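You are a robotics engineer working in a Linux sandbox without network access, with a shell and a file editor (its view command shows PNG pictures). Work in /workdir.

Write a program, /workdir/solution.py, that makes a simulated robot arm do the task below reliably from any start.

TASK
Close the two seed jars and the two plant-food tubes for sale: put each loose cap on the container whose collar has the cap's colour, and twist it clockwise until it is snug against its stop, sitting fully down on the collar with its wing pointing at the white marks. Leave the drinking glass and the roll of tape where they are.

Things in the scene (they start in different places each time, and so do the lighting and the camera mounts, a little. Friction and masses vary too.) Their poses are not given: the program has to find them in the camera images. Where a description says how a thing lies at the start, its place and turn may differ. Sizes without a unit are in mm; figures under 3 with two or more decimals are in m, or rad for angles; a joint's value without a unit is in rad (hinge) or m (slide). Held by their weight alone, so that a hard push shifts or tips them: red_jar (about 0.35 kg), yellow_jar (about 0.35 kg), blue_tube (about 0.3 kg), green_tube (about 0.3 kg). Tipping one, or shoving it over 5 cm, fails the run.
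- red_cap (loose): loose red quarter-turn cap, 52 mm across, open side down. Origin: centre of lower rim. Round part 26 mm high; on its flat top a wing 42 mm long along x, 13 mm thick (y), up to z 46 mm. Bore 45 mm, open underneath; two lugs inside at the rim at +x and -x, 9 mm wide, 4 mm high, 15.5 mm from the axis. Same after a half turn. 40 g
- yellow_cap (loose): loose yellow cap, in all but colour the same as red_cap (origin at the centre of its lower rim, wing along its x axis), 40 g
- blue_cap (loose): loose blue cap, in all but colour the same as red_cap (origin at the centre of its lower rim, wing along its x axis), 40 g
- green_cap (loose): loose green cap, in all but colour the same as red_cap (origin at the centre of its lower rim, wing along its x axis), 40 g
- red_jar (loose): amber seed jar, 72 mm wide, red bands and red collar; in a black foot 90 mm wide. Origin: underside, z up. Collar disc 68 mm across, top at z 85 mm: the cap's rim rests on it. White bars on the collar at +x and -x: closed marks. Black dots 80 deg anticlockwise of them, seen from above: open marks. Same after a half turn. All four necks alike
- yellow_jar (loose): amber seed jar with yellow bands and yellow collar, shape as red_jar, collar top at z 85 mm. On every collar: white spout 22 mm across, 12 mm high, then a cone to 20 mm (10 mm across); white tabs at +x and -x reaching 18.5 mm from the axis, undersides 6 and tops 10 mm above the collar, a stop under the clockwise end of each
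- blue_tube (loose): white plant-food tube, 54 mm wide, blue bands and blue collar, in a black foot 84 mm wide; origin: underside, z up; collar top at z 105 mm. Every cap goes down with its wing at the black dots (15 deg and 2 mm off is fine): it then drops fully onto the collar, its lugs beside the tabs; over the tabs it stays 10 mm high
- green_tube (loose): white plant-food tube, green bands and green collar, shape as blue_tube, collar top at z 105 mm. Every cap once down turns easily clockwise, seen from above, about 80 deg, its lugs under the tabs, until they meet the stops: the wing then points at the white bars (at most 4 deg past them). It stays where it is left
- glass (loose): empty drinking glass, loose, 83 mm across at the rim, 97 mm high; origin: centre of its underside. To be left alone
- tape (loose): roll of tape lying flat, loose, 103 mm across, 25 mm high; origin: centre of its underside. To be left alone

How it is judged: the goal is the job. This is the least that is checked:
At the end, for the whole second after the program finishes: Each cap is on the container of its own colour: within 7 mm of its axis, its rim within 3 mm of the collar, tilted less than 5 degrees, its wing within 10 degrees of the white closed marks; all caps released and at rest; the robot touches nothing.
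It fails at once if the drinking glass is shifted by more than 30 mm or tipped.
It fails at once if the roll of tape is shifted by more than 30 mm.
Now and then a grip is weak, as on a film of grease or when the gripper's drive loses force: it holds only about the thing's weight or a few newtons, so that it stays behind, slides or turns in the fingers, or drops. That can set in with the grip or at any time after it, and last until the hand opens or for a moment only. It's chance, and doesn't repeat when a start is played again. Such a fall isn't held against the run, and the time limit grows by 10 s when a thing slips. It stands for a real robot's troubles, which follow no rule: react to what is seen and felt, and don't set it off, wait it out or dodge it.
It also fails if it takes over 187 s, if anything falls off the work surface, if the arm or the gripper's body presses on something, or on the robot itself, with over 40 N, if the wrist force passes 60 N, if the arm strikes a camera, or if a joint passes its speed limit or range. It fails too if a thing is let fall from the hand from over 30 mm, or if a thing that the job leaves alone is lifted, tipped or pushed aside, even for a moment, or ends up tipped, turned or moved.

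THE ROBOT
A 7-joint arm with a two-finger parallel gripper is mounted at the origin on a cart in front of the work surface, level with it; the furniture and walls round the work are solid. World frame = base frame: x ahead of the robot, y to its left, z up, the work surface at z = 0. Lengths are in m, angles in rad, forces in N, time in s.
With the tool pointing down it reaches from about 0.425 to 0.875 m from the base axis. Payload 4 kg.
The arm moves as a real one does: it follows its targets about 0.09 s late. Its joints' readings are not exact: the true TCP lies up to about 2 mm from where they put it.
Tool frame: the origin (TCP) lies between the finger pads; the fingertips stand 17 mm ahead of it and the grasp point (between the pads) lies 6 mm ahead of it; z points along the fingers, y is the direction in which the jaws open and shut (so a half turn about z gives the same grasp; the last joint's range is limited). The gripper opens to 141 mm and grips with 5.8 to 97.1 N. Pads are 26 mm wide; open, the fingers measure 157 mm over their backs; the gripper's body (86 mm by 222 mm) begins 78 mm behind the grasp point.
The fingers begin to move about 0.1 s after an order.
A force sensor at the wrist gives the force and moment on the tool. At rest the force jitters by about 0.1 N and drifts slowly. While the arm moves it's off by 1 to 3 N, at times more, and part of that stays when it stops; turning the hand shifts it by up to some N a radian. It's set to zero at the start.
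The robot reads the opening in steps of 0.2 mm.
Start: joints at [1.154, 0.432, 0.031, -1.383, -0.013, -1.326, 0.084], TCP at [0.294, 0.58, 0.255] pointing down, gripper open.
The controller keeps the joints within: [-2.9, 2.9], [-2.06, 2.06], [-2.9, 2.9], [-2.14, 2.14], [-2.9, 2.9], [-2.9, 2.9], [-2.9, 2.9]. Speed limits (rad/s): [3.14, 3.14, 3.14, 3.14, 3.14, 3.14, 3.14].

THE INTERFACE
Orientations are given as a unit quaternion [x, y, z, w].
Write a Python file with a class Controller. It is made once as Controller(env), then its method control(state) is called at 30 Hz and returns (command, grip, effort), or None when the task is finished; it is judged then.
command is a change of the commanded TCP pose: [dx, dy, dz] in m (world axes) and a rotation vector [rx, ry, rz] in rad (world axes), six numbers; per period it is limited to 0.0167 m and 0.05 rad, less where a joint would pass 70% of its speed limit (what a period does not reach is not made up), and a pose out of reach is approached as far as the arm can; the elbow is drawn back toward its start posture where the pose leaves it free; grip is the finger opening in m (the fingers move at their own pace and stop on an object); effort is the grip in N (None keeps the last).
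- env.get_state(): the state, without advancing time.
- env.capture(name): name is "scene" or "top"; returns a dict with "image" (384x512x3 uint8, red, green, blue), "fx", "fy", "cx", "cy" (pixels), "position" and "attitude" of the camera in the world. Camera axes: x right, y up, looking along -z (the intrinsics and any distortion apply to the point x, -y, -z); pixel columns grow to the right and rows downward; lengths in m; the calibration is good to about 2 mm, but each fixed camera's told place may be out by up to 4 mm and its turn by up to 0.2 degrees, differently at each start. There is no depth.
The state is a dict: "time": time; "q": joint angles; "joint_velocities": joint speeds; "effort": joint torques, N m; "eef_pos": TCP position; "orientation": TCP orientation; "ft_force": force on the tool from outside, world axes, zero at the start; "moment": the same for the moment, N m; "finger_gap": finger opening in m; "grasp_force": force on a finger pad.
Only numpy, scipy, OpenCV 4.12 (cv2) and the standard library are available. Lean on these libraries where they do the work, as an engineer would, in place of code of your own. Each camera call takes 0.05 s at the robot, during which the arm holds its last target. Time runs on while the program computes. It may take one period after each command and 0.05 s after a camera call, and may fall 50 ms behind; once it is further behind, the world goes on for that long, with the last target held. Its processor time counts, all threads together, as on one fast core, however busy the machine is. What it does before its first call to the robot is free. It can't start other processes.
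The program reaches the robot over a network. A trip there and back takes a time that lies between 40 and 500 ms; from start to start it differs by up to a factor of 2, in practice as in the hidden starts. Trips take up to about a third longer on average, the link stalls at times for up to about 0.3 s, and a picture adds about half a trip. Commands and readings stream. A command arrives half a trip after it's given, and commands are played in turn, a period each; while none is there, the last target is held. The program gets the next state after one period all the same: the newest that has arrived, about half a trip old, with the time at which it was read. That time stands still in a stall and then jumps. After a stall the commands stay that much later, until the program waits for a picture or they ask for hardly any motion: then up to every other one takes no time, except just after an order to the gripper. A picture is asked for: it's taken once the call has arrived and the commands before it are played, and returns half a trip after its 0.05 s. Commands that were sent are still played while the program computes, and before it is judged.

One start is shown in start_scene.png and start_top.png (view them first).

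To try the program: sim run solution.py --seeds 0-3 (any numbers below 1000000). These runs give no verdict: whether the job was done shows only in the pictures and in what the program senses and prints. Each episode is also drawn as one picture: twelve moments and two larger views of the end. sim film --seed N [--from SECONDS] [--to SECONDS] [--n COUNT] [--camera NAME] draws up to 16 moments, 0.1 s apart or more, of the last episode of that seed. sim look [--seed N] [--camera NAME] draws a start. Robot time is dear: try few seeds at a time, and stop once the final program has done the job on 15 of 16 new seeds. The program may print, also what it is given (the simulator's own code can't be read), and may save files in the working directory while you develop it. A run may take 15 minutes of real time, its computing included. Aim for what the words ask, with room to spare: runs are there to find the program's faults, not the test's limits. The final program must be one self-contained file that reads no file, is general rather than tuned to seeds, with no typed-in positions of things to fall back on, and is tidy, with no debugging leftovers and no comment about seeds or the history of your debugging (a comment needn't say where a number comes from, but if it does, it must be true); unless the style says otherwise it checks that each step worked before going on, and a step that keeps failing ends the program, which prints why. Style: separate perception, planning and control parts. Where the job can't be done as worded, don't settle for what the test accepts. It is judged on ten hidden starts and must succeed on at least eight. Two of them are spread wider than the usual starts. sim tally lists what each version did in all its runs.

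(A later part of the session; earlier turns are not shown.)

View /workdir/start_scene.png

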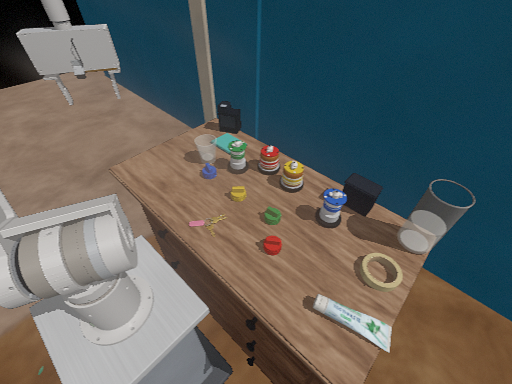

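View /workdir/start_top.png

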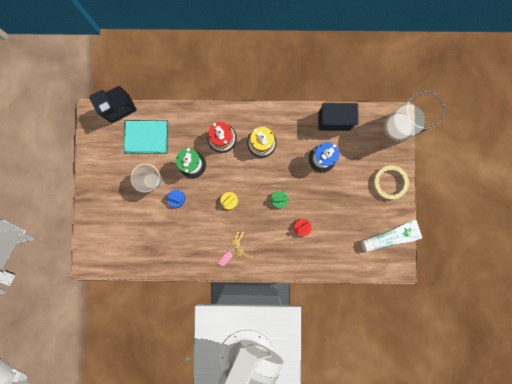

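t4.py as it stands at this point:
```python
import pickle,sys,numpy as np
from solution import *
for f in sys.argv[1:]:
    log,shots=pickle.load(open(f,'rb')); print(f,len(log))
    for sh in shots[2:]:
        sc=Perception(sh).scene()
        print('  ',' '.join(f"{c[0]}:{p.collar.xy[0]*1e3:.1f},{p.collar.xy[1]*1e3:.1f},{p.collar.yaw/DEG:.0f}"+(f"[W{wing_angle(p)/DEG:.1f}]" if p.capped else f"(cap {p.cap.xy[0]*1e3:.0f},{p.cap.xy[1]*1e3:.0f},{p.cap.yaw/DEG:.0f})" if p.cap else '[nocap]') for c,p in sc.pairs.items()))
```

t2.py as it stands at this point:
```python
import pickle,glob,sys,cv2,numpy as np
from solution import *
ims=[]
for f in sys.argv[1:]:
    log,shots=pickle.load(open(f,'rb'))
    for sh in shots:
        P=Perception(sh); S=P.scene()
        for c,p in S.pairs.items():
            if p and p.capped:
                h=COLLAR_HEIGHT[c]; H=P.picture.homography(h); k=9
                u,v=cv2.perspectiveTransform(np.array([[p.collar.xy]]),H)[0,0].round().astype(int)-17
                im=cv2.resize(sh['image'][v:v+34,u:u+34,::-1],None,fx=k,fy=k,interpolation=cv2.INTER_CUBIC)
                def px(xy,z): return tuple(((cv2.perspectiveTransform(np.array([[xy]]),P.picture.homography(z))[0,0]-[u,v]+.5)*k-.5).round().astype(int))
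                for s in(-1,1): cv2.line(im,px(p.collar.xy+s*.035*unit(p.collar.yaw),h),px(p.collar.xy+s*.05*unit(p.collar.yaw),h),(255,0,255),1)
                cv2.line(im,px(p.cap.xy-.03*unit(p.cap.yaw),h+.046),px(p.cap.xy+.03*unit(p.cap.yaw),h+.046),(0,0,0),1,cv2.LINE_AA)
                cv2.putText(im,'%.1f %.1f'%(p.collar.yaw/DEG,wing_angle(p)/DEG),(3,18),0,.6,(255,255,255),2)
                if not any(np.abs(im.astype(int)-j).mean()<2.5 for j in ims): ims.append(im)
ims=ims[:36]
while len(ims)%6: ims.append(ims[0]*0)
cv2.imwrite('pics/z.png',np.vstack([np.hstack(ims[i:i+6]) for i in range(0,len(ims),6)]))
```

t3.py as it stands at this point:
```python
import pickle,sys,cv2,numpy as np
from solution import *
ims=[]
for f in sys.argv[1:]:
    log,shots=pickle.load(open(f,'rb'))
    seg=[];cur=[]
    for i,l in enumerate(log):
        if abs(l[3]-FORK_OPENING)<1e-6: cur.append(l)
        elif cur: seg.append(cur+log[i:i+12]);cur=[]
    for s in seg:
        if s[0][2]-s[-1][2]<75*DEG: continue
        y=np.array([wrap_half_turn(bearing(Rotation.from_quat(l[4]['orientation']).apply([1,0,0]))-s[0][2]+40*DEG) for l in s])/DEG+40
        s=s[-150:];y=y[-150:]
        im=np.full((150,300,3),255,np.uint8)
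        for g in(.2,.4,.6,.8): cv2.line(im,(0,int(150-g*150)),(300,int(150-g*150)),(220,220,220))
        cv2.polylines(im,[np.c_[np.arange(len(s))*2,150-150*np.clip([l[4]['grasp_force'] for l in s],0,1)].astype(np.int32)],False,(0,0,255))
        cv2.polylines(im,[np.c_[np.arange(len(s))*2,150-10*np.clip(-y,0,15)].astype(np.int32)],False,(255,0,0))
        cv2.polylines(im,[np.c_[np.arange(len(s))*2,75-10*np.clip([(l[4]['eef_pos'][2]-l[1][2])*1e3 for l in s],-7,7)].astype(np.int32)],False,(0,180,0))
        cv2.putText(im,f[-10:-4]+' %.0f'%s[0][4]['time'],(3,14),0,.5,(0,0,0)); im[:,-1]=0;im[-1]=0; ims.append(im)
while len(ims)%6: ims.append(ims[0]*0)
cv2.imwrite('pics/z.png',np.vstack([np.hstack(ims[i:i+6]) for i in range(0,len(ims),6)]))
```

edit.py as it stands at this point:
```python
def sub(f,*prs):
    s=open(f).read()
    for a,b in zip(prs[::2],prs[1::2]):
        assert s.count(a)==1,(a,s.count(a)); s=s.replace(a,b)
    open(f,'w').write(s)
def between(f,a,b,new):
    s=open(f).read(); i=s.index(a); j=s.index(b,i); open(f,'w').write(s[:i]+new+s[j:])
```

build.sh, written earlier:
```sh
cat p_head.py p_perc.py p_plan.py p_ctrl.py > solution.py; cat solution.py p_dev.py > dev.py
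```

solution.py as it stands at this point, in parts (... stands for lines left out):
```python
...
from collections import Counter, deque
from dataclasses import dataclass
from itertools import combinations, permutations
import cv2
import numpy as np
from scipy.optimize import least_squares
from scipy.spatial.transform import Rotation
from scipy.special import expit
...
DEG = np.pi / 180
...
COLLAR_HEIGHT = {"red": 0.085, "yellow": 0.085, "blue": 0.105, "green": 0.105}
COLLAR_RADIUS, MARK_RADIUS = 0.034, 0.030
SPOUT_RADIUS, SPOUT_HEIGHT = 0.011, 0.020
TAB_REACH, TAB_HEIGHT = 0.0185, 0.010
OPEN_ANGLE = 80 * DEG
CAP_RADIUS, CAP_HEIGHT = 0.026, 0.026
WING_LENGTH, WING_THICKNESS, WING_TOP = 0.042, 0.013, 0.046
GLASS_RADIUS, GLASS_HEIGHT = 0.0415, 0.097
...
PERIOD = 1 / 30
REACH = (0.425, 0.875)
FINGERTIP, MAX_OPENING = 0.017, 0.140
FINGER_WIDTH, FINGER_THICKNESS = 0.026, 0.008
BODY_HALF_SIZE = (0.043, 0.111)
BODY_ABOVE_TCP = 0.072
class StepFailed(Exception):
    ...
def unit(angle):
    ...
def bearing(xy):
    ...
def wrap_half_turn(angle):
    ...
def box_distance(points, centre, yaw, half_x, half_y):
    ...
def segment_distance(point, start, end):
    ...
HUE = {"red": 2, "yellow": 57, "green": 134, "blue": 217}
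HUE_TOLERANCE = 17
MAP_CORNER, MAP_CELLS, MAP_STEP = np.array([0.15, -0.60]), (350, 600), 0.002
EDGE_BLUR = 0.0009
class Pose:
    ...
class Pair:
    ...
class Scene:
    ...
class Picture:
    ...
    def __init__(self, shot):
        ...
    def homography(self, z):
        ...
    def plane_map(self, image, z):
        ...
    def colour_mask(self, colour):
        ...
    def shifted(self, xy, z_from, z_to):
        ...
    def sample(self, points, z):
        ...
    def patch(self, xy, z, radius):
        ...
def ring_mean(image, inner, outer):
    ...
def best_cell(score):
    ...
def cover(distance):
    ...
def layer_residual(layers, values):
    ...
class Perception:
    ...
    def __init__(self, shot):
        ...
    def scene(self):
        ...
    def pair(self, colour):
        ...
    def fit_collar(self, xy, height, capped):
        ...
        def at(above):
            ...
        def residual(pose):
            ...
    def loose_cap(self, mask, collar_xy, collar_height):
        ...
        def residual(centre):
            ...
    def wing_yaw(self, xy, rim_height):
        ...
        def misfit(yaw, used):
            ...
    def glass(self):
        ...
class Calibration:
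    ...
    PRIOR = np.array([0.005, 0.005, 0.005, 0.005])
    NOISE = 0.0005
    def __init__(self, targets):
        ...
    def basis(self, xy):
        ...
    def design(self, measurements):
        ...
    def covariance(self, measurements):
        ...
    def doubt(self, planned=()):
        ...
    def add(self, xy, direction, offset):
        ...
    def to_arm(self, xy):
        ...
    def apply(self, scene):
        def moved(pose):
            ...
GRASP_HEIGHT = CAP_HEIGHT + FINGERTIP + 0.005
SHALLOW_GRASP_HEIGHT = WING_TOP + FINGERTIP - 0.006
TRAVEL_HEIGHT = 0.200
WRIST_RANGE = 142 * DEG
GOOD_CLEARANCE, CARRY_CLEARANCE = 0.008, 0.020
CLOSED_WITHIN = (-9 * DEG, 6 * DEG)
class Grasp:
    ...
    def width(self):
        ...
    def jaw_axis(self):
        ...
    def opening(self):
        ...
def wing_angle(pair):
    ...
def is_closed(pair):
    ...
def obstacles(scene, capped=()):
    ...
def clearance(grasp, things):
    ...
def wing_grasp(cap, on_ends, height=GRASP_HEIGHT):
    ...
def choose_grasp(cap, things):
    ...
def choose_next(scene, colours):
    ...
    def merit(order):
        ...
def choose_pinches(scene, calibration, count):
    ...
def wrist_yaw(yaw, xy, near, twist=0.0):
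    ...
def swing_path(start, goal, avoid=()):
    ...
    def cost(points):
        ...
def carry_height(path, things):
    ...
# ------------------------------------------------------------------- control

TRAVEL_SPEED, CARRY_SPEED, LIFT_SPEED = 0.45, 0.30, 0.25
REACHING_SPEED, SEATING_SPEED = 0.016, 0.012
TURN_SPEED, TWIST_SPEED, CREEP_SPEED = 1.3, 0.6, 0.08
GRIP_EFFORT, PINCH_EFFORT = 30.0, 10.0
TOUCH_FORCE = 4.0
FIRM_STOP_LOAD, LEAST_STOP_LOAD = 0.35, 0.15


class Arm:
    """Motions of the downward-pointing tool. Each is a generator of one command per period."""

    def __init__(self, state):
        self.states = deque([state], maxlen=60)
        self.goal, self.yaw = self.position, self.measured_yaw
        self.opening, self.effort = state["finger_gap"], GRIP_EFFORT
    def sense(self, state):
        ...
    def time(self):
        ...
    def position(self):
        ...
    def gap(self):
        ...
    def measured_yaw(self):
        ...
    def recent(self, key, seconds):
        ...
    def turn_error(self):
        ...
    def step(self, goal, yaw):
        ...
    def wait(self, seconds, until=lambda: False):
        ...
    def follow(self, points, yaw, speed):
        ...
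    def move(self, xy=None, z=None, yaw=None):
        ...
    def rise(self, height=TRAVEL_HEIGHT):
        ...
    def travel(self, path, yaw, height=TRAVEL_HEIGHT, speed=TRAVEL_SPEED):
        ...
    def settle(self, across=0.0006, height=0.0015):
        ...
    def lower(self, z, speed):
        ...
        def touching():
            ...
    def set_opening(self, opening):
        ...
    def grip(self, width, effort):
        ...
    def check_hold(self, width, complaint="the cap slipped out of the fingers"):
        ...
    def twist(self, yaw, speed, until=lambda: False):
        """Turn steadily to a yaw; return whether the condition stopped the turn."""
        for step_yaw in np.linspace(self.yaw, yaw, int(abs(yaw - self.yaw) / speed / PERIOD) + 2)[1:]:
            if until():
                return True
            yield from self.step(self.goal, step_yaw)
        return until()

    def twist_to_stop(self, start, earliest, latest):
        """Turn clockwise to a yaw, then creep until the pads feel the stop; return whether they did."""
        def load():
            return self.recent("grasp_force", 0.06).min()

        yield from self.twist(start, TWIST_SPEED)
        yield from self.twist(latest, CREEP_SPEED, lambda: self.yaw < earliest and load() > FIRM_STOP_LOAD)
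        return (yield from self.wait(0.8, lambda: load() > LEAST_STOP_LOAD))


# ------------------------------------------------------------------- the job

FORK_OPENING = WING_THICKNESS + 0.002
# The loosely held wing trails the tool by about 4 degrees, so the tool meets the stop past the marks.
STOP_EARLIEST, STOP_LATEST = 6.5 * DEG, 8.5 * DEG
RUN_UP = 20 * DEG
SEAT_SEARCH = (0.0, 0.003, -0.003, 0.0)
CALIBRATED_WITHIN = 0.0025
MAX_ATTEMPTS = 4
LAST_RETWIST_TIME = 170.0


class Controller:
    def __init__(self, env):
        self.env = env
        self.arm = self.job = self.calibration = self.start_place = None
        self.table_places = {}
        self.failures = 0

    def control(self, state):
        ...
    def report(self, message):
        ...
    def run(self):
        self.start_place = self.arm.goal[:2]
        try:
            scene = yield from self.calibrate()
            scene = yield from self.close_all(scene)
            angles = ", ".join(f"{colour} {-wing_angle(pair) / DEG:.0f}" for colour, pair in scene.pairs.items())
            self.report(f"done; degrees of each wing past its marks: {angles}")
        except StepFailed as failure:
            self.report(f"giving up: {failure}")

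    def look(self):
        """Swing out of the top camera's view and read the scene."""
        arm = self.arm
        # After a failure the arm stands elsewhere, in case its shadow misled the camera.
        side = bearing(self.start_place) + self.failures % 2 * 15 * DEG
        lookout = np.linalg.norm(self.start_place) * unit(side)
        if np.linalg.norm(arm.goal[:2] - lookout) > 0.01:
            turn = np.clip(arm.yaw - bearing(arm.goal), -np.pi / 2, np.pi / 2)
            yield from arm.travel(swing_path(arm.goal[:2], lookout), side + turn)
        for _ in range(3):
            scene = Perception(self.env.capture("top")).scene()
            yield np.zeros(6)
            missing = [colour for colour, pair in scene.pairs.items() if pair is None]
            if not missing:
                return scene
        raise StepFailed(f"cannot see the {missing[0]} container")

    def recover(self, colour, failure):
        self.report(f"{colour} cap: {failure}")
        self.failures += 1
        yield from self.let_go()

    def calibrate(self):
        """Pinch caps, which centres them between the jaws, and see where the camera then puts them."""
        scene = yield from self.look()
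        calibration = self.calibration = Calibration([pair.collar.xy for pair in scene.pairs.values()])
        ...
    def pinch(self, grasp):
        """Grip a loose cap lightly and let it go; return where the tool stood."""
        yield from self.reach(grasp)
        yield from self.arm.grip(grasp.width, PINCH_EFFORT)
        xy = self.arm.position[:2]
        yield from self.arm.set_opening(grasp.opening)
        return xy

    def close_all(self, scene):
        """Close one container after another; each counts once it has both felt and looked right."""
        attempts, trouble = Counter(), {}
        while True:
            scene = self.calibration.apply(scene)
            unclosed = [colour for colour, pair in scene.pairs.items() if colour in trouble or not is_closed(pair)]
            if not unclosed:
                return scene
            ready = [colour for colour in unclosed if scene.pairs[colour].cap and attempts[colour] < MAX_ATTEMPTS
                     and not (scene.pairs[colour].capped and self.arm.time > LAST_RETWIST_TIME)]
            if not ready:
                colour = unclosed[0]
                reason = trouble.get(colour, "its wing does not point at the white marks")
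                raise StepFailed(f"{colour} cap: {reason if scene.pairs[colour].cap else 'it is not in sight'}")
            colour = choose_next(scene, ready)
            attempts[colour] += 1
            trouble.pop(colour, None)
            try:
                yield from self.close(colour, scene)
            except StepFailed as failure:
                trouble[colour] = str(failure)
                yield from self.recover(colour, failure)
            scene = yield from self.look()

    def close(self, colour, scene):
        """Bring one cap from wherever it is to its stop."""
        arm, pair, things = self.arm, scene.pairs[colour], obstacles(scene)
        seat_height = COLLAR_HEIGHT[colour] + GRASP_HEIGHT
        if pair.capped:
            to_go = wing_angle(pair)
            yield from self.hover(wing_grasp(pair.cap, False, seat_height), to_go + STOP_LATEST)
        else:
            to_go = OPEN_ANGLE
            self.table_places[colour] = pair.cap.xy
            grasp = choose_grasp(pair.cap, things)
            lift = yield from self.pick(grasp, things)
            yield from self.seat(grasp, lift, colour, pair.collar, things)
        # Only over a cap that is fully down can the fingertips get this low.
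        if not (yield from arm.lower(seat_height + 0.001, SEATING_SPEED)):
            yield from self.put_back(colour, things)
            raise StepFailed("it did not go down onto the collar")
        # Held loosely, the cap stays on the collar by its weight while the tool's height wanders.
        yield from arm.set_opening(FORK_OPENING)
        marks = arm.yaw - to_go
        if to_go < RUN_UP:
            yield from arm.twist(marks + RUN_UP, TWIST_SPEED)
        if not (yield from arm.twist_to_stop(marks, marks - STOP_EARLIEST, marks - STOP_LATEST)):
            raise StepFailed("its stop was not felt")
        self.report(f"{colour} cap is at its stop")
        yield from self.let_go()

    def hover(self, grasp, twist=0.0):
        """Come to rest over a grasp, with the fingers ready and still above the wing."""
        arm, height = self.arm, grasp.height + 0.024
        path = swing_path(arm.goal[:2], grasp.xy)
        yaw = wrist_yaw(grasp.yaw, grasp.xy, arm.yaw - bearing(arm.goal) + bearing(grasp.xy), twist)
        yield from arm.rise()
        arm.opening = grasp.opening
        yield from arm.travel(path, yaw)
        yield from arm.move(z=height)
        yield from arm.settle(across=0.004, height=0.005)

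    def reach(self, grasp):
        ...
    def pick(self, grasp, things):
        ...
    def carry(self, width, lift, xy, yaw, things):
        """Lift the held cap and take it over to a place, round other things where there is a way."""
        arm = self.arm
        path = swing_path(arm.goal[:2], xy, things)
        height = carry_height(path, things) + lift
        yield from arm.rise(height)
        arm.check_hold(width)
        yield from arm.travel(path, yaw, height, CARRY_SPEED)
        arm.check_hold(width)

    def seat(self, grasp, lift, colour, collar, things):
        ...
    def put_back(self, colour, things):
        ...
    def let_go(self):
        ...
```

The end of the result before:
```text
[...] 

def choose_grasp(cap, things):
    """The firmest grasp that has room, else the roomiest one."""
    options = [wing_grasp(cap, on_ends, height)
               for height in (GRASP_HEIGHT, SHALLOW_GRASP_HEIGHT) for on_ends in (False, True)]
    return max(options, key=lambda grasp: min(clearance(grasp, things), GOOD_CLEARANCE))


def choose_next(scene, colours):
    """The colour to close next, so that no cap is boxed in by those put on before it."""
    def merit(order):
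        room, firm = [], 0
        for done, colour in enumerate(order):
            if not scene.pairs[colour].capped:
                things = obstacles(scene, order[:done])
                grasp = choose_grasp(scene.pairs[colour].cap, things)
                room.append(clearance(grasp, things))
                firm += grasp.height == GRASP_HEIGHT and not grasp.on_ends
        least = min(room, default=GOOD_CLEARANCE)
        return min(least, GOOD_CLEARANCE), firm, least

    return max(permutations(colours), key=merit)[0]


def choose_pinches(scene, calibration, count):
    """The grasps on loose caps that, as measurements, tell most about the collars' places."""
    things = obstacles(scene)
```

```bash
cd /workdir; sim run solution.py --seeds 100-107
```

```text
seed 100: ran (129.07 s, 1.04 s of it while the program computed)
  peaks (forces smoothed over 0.04 s; joint_speed as a share of its limit): {'wrist_N': 21.07, 'joint_speed': 0.59}
  printed:
      37.8 s  camera matched to the arm within about 0.8 mm
      56.8 s  red cap is at its stop
      75.7 s  yellow cap is at its stop
      96.2 s  green cap is at its stop
     111.4 s  blue cap stands 6 mm high
     113.3 s  blue cap stands 15 mm high
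     115.8 s  blue cap stands 6 mm high
     118.3 s  blue cap stands 6 mm high
     123.7 s  blue cap is at its stop
     127.6 s  done; degrees of each wing past its marks: red 2, yellow 2, green 1, blue 2
seed 101: ran (125.47 s, 1.1 s of it while the program computed)
  peaks (forces smoothed over 0.04 s; joint_speed as a share of its limit): {'wrist_N': 6.54, 'joint_speed': 0.53}
  printed:
      37.2 s  camera matched to the arm within about 1.0 mm
      52.1 s  red cap is at its stop
      79.3 s  green cap is at its stop
     100.0 s  blue cap is at its stop
     119.4 s  yellow cap is at its stop
     123.9 s  done; degrees of each wing past its marks: red 2, yellow 2, green 3, blue 2
seed 102: ran (125.02 s, 0.97 s of it while the program computed)
  peaks (forces smoothed over 0.04 s; joint_speed as a share of its limit): {'wrist_N': 7.36, 'joint_speed': 0.47}
  printed:
      36.5 s  camera matched to the arm within about 0.6 mm
      52.8 s  red cap is at its stop
      77.5 s  green cap is at its stop
      98.3 s  blue cap is at its stop
     119.0 s  yellow cap is at its stop
     123.6 s  done; degrees of each wing past its marks: red 6, yellow 6, green 6, blue 5
seed 103: ran (123.25 s, 1.02 s of it while the program computed)
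  peaks (forces smoothed over 0.04 s; joint_speed as a share of its limit): {'wrist_N': 9.17, 'joint_speed': 0.47}
  printed:
      35.0 s  camera matched to the arm within about 1.1 mm
      49.2 s  green cap is at its stop
      72.3 s  yellow cap is at its stop
      96.2 s  blue cap is at its stop
     116.9 s  red cap is at its stop
     121.8 s  done; degrees of each wing past its marks: red 4, yellow 3, green 2, blue 5
seed 104: ran (117.35 s, 1.05 s of it while the program computed)
  peaks (forces smoothed over 0.04 s; joint_speed as a share of its limit): {'wrist_N': 9.0, 'joint_speed': 0.57}
  printed:
      32.9 s  camera matched to the arm within about 1.5 mm
      50.2 s  red cap is at its stop
      69.3 s  yellow cap is at its stop
      91.2 s  green cap is at its stop
     112.6 s  blue cap is at its stop
     115.9 s  done; degrees of each wing past its marks: red 2, yellow 1, green 1, blue 2
seed 105: ran (140.57 s, 1.14 s of it while the program computed)
  peaks (forces smoothed over 0.04 s; joint_speed as a share of its limit): {'wrist_N': 7.83, 'joint_speed': 0.49}
  printed:
      38.6 s  camera matched to the arm within about 0.9 mm
      58.2 s  red cap is at its stop
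      80.2 s  green cap is at its stop
      90.6 s  yellow cap: the cap slipped out of the fingers
     110.2 s  yellow cap is at its stop
     133.6 s  blue cap is at its stop
     139.2 s  done; degrees of each wing past its marks: red 2, yellow 2, green 1, blue 6
seed 106: ran (142.27 s, 1.27 s of it while the program computed)
  peaks (forces smoothed over 0.04 s; joint_speed as a share of its limit): {'wrist_N': 13.14, 'joint_speed': 0.61}
  printed:
      38.1 s  camera matched to the arm within about 0.8 mm
      54.7 s  red cap is at its stop
      75.4 s  green cap is at its stop
      95.5 s  blue cap is at its stop
     114.3 s  yellow cap is at its stop
     123.2 s  blue cap: the wing is not between the fingers
     136.7 s  blue cap is at its stop
     140.8 s  done; degrees of each wing past its marks: red 5, yellow 3, green 3, blue 2
seed 107: ran (136.02 s, 1.02 s of it while the program computed)
  peaks (forces smoothed over 0.04 s; joint_speed as a share of its limit): {'wrist_N': 8.9, 'joint_speed': 0.49}
  printed:
      38.4 s  camera matched to the arm within about 0.8 mm
      53.7 s  red cap is at its stop
      80.2 s  yellow cap is at its stop
     105.6 s  green cap is at its stop
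     129.6 s  blue cap is at its stop
     134.5 s  done; degrees of each wing past its marks: red 4, yellow 3, green 3, blue 2
seed 100 drawn, picture: /workdir/pics/film_34_100.png
seed 101 drawn, picture: /workdir/pics/film_34_101.png
seed 102 drawn, picture: /workdir/pics/film_34_102.png
seed 103 drawn, picture: /workdir/pics/film_34_103.png
seed 104 drawn, picture: /workdir/pics/film_34_104.png
seed 105 drawn, picture: /workdir/pics/film_34_105.png
seed 106 drawn, picture: /workdir/pics/film_34_106.png
seed 107 drawn, picture: /workdir/pics/film_34_107.png
8 run
```

```bash
cd /workdir; mkdir -p old2; mv data/r*.pkl old2/; sim run dev.py --seeds 102,106; python3 t4.py data/r*.pkl; python3 t2.py data/r*.pkl; cp pics/z.png pics/z2.png; python3 t3.py data/r*.pkl
```

View /workdir/pics/z2.png

View /workdir/pics/z.png

```text
seed 102: ran (125.22 s, 1.3 s of it while the program computed)
  peaks (forces smoothed over 0.04 s; joint_speed as a share of its limit): {'wrist_N': 14.42, 'joint_speed': 0.47}
  printed:
      36.8 s  camera matched to the arm within about 0.6 mm
      52.8 s  red cap is at its stop
      77.4 s  green cap is at its stop
      98.3 s  blue cap is at its stop
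     119.0 s  yellow cap is at its stop
     123.7 s  done; degrees of each wing past its marks: red 3, yellow 5, green 6, blue 5
    /workdir/data/r31788.pkl [[-3.8, -3.1], [-3.4, -3.2], [-4.5, -2.7], [-4.1, -2.7]] r[W-2.6] y[W-5.3] g[W-6.0] b[W-5.3]
seed 106: ran (141.76 s, 1.36 s of it while the program computed)
  peaks (forces smoothed over 0.04 s; joint_speed as a share of its limit): {'wrist_N': 13.87, 'joint_speed': 0.61}
  printed:
      37.8 s  camera matched to the arm within about 0.8 mm
      54.4 s  red cap is at its stop
      75.1 s  green cap is at its stop
      95.0 s  blue cap is at its stop
     113.8 s  yellow cap is at its stop
     122.7 s  blue cap: the wing is not between the fingers
     136.3 s  blue cap is at its stop
     140.1 s  done; degrees of each wing past its marks: red 5, yellow 3, green 3, blue 3
    /workdir/data/r44726.pkl [[4.4, 1.9], [4.2, 2.8], [4.4, 1.1], [4.6, 3.7]] r[W-4.5] y[W-2.5] g[W-2.6] b[W-2.8]
seed 102 drawn, picture: /workdir/pics/film_36_102.png
seed 106 drawn, picture: /workdir/pics/film_36_106.png
2 run
data/r31788.pkl 3621
   r:590.6,-122.5,-21[W-2.5] y:559.2,-249.8,-16(cap 546,314,56) g:698.8,124.3,50(cap 437,-303,-88) b:712.0,-12.3,6(cap 449,-179,52)
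   r:590.6,-122.5,-21[W-2.1] y:559.3,-249.8,-16(cap 546,315,56) g:698.9,124.2,51[W-6.5] b:712.1,-12.2,5(cap 449,-179,52)
   r:590.6,-122.5,-21[W-2.2] y:559.2,-249.8,-16(cap 546,315,56) g:698.9,124.2,51[W-6.5] b:712.4,-11.9,8[W-5.4]
   r:590.6,-122.5,-21[W-2.6] y:559.5,-249.4,-15[W-5.3] g:698.9,124.2,51[W-6.0] b:712.4,-11.9,8[W-5.3]
data/r44726.pkl 4094
   r:611.1,-174.0,-4[W-5.0] y:572.9,-46.4,-45(cap 365,325,55) g:623.9,-295.6,-47(cap 453,187,29) b:624.3,95.4,-32(cap 435,-1,54)
   r:611.1,-174.0,-4[W-4.5] y:572.9,-46.4,-45(cap 365,325,55) g:623.7,-295.8,-46[W-2.6] b:624.3,95.4,-32(cap 435,-1,54)
   r:611.1,-174.0,-4[W-4.5] y:573.0,-46.3,-45(cap 365,325,55) g:623.7,-295.8,-46[W-3.1] b:624.8,95.6,-31[W-23.1]
   r:611.1,-174.0,-4[W-4.5] y:572.3,-46.2,-45[W-2.3] g:623.7,-295.8,-46[W-2.6] b:624.7,95.6,-32[W116.0]
   r:611.1,-174.0,-4[W-4.6] y:572.4,-46.0,-45[W-2.5] g:623.7,-295.8,-46[W-3.1] b:625.9,97.1,-33[W-3.9]
   r:611.1,-174.0,-4[W-4.5] y:572.4,-46.0,-45[W-2.5] g:623.7,-295.8,-46[W-2.6] b:626.3,97.3,-34[W-2.8]
```

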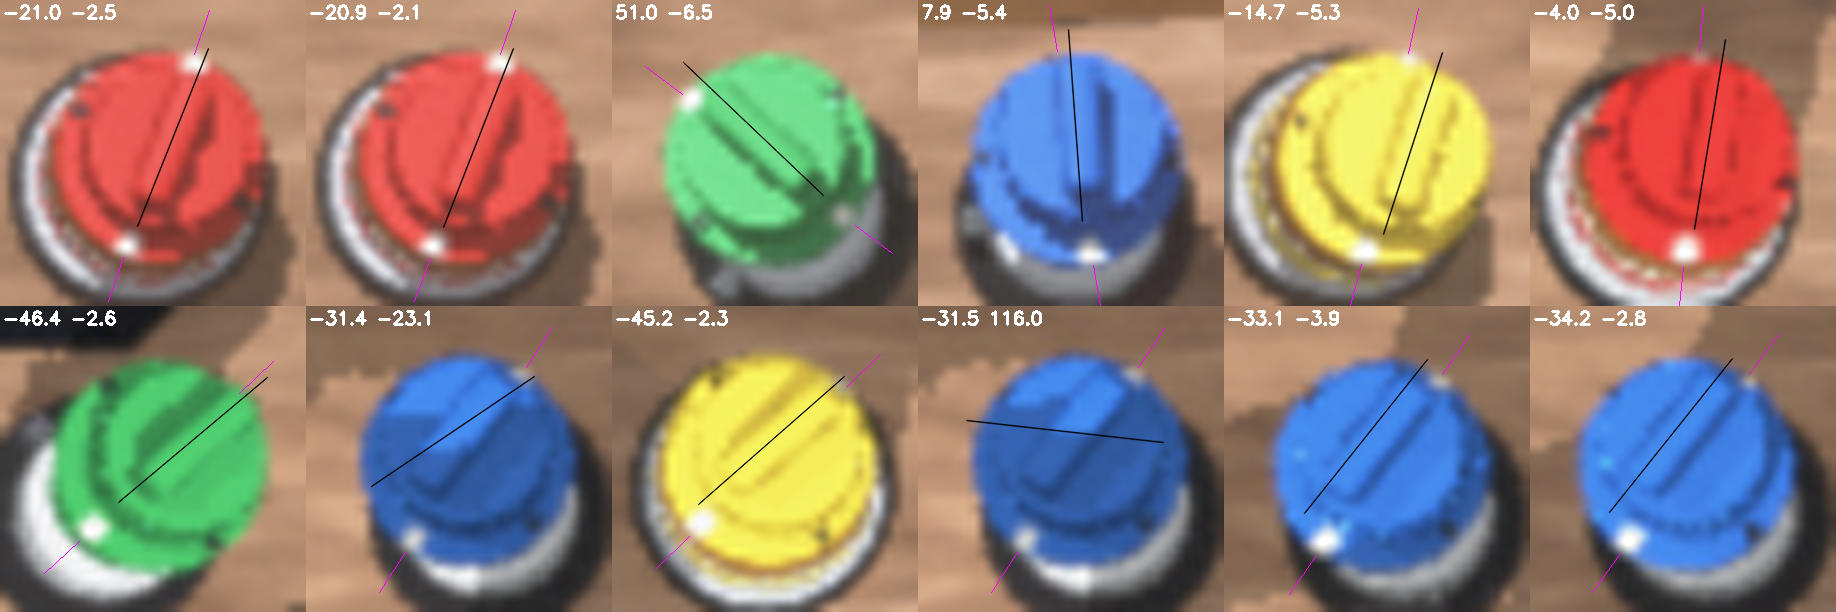

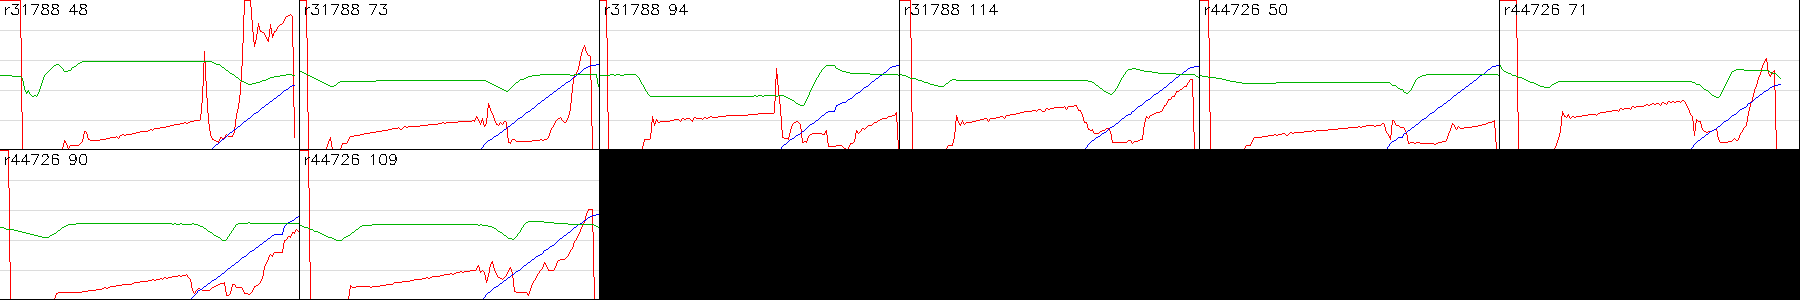

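```bash
cd /workdir; python3 - <<'E'
from edit import *
between('p_ctrl.py','    def twist_to_stop(','# ------------------------------------------------------------------- the job','''    def twist_to_stop(self, marks):
        """Turn clockwise to the marks, then creep on until the pads feel the stop; return whether they did."""
        def load():
            return self.recent("grasp_force", 0.06).min()

        def firmly_stopped():
            return self.yaw < marks - STOP_EARLIEST and load() > FIRM_STOP_LOAD

        yield from self.twist(marks, TWIST_SPEED)
        for past in (STOP_EXPECTED, STOP_LATEST):
            yield from self.twist(marks - past, CREEP_SPEED, firmly_stopped)
            if (yield from self.wait(0.8, lambda: load() > LEAST_STOP_LOAD)):
                return True
        return False


''')
sub('p_ctrl.py','''# The loosely held wing trails the tool by about 4 degrees, so the tool meets the stop past the marks.
STOP_EARLIEST, STOP_LATEST = 6.5 * DEG, 8.5 * DEG
''','','''LEAST_STOP_LOAD = 0.35, 0.15
''','''LEAST_STOP_LOAD = 0.35, 0.15
# A loosely held wing trails the tool by a few degrees, so the tool meets the stop past the marks.
STOP_EARLIEST, STOP_EXPECTED, STOP_LATEST = 6.5 * DEG, 7.5 * DEG, 9 * DEG
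''','arm.twist_to_stop(marks, marks - STOP_EARLIEST, marks - STOP_LATEST)','arm.twist_to_stop(marks)',
'        self.failures = 0\n','        self.stand_aside = False\n',
'''        # After a failure the arm stands elsewhere, in case its shadow misled the camera.
        side = bearing(self.start_place) + self.failures % 2 * 15 * DEG
''','''        side = bearing(self.start_place) + self.stand_aside * LOOKOUT_SHIFT
''','''    def recover(self, colour, failure):
        self.report(f"{colour} cap: {failure}")
        self.failures += 1
''','''    def change_lookout(self):
        """Stand elsewhere for the next picture, in case the arm's shadow misled the last."""
        self.stand_aside = not self.stand_aside

    def recover(self, colour, failure):
        self.report(f"{colour} cap: {failure}")
        self.change_lookout()
''','MAX_ATTEMPTS = 4','LOOKOUT_SHIFT = 15 * DEG\nMAX_ATTEMPTS = 4',
'''            scene = yield from self.close_all(scene)
            angles = ", ".join(f"{colour} {-wing_angle(pair) / DEG:.0f}" for colour, pair in scene.pairs.items())
            self.report(f"done; degrees of each wing past its marks: {angles}")
''','''            yield from self.close_all(scene)
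            self.report("done: all four containers are closed")
''','''        self.report(f"{colour} cap is at its stop")
''','')
between('p_ctrl.py','    def close_all(','    def close(','''    def close_all(self, scene):
        """Close one container after another; each counts once it has both felt and looked right."""
        attempts, trouble, closed = Counter(), {}, set()
        while True:
            scene = self.calibration.apply(scene)
            unclosed = [colour for colour, pair in scene.pairs.items() if not (colour in closed and pair.capped)]
            if not unclosed:
                return
            ready = [colour for colour in unclosed if scene.pairs[colour].cap and attempts[colour] < MAX_ATTEMPTS
                     and not (scene.pairs[colour].capped and self.arm.time > LAST_RETWIST_TIME)]
            if not ready:
                colour = unclosed[0]
                reason = trouble.get(colour, "out of time") if scene.pairs[colour].cap else "it is not in sight"
                raise StepFailed(f"{colour} cap: {reason}")
            colour = choose_next(scene, ready)
            attempts[colour] += 1
            closed.discard(colour)
            try:
                yield from self.close(colour, scene)
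                scene = yield from self.inspect(colour)
                closed.add(colour)
            except StepFailed as failure:
                trouble[colour] = str(failure)
                yield from self.recover(colour, failure)
                scene = yield from self.look()

    def inspect(self, colour):
        """Confirm by sight that a container is closed; return the scene."""
        scene = yield from self.look()
        if not is_closed(scene.pairs[colour]):
            self.change_lookout()
            scene = yield from self.look()
        if not is_closed(scene.pairs[colour]):
            raise StepFailed("its wing does not point at the white marks")
        self.report(f"{colour} cap is closed, wing {-wing_angle(scene.pairs[colour]) / DEG:.0f} deg past the marks")
        return scene

''')
sub('p_ctrl.py','''        arm, height = self.arm, grasp.height + 0.024
''','''        arm = self.arm
''','''        yield from arm.move(z=height)
        yield from arm.settle(across''','''        yield from arm.move(z=grasp.height + 0.024)
        yield from arm.settle(across''')
E
sh build.sh; awk 'length>120' solution.py; sim run solution.py --seeds 106,200-207
```

```text
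seed 106: ran (129.09 s, 1.36 s of it while the program computed)
  peaks (forces smoothed over 0.04 s; joint_speed as a share of its limit): {'wrist_N': 5.01, 'joint_speed': 0.41}
  printed:
      38.2 s  camera matched to the arm within about 0.8 mm
      59.6 s  red cap is closed, wing 2 deg past the marks
      80.7 s  green cap is closed, wing 2 deg past the marks
     100.5 s  blue cap is closed, wing 4 deg past the marks
     106.5 s  yellow cap: the cap slipped out of the fingers
     127.4 s  yellow cap is closed, wing 1 deg past the marks
     127.4 s  done: all four containers are closed
seed 200: ran (123.32 s, 1.0 s of it while the program computed)
  peaks (forces smoothed over 0.04 s; joint_speed as a share of its limit): {'wrist_N': 6.23, 'joint_speed': 0.53}
  printed:
      35.0 s  camera matched to the arm within about 1.6 mm
      55.4 s  red cap is closed, wing 1 deg past the marks
      77.7 s  yellow cap is closed, wing 1 deg past the marks
      96.6 s  green cap is closed, wing 2 deg past the marks
     121.8 s  blue cap is closed, wing 2 deg past the marks
     121.8 s  done: all four containers are closed
seed 201: ran (127.36 s, 1.02 s of it while the program computed)
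  peaks (forces smoothed over 0.04 s; joint_speed as a share of its limit): {'wrist_N': 6.77, 'joint_speed': 0.61}
  printed:
      38.2 s  camera matched to the arm within about 0.7 mm
      63.4 s  red cap is closed, wing 4 deg past the marks
      87.3 s  green cap is closed, wing 1 deg past the marks
     105.5 s  blue cap is closed, wing 2 deg past the marks
     125.9 s  yellow cap is closed, wing 4 deg past the marks
     125.9 s  done: all four containers are closed
seed 202: ran (121.47 s, 1.14 s of it while the program computed)
  peaks (forces smoothed over 0.04 s; joint_speed as a share of its limit): {'wrist_N': 7.59, 'joint_speed': 0.56}
  printed:
      34.7 s  camera matched to the arm within about 1.2 mm
      53.7 s  yellow cap is closed, wing 4 deg past the marks
      73.0 s  green cap is closed, wing 4 deg past the marks
      98.9 s  blue cap is closed, wing 5 deg past the marks
     120.0 s  red cap is closed, wing 5 deg past the marks
     120.0 s  done: all four containers are closed
seed 203: ran (137.85 s, 1.32 s of it while the program computed)
  peaks (forces smoothed over 0.04 s; joint_speed as a share of its limit): {'wrist_N': 8.6, 'joint_speed': 0.45}
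  printed:
      35.6 s  camera matched to the arm within about 1.1 mm
      42.7 s  red cap: the cap slipped out of the fingers
      67.9 s  red cap is closed, wing 2 deg past the marks
      93.7 s  yellow cap is closed, wing 2 deg past the marks
     116.7 s  green cap is closed, wing 1 deg past the marks
     136.4 s  blue cap is closed, wing 3 deg past the marks
     136.4 s  done: all four containers are closed
seed 204: ran (120.01 s, 1.02 s of it while the program computed)
  peaks (forces smoothed over 0.04 s; joint_speed as a share of its limit): {'wrist_N': 7.39, 'joint_speed': 0.54}
  printed:
      36.6 s  camera matched to the arm within about 0.8 mm
      54.8 s  yellow cap is closed, wing -0 deg past the marks
      75.6 s  green cap is closed, wing 2 deg past the marks
      94.5 s  red cap is closed, wing 1 deg past the marks
     118.5 s  blue cap is closed, wing 1 deg past the marks
     118.5 s  done: all four containers are closed
seed 205: ran (137.34 s, 1.16 s of it while the program computed)
  peaks (forces smoothed over 0.04 s; joint_speed as a share of its limit): {'wrist_N': 50.02, 'joint_speed': 0.63}
  printed:
      37.9 s  camera matched to the arm within about 0.7 mm
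      58.1 s  yellow cap is closed, wing 2 deg past the marks
      80.4 s  green cap is closed, wing 2 deg past the marks
     103.8 s  red cap is closed, wing 2 deg past the marks
     108.3 s  blue cap: the gripper met something on its way down
     135.8 s  blue cap is closed, wing 0 deg past the marks
     135.8 s  done: all four containers are closed
seed 206: ran (126.49 s, 0.99 s of it while the program computed)
  peaks (forces smoothed over 0.04 s; joint_speed as a share of its limit): {'wrist_N': 8.92, 'joint_speed': 0.44}
  printed:
      38.2 s  camera matched to the arm within about 0.7 mm
      59.0 s  yellow cap is closed, wing 2 deg past the marks
      83.6 s  green cap is closed, wing 4 deg past the marks
     104.0 s  blue cap is closed, wing 3 deg past the marks
     125.0 s  red cap is closed, wing 2 deg past the marks
     125.0 s  done: all four containers are closed
seed 207: ran (123.36 s, 0.91 s of it while the program computed)
  peaks (forces smoothed over 0.04 s; joint_speed as a share of its limit): {'wrist_N': 3.72, 'joint_speed': 0.42}
  printed:
      35.3 s  camera matched to the arm within about 0.8 mm
      55.6 s  red cap is closed, wing 2 deg past the marks
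      79.4 s  green cap is closed, wing 1 deg past the marks
     102.1 s  yellow cap is closed, wing 3 deg past the marks
     121.9 s  blue cap is closed, wing 0 deg past the marks
     121.9 s  done: all four containers are closed
seed 106 drawn, picture: /workdir/pics/film_45_106.png
seed 200 drawn, picture: /workdir/pics/film_45_200.png
seed 201 drawn, picture: /workdir/pics/film_45_201.png
seed 202 drawn, picture: /workdir/pics/film_45_202.png
seed 203 drawn, picture: /workdir/pics/film_45_203.png
seed 204 drawn, picture: /workdir/pics/film_45_204.png
seed 205 drawn, picture: /workdir/pics/film_45_205.png
seed 206 drawn, picture: /workdir/pics/film_45_206.png
seed 207 drawn, picture: /workdir/pics/film_45_207.png
9 run
```

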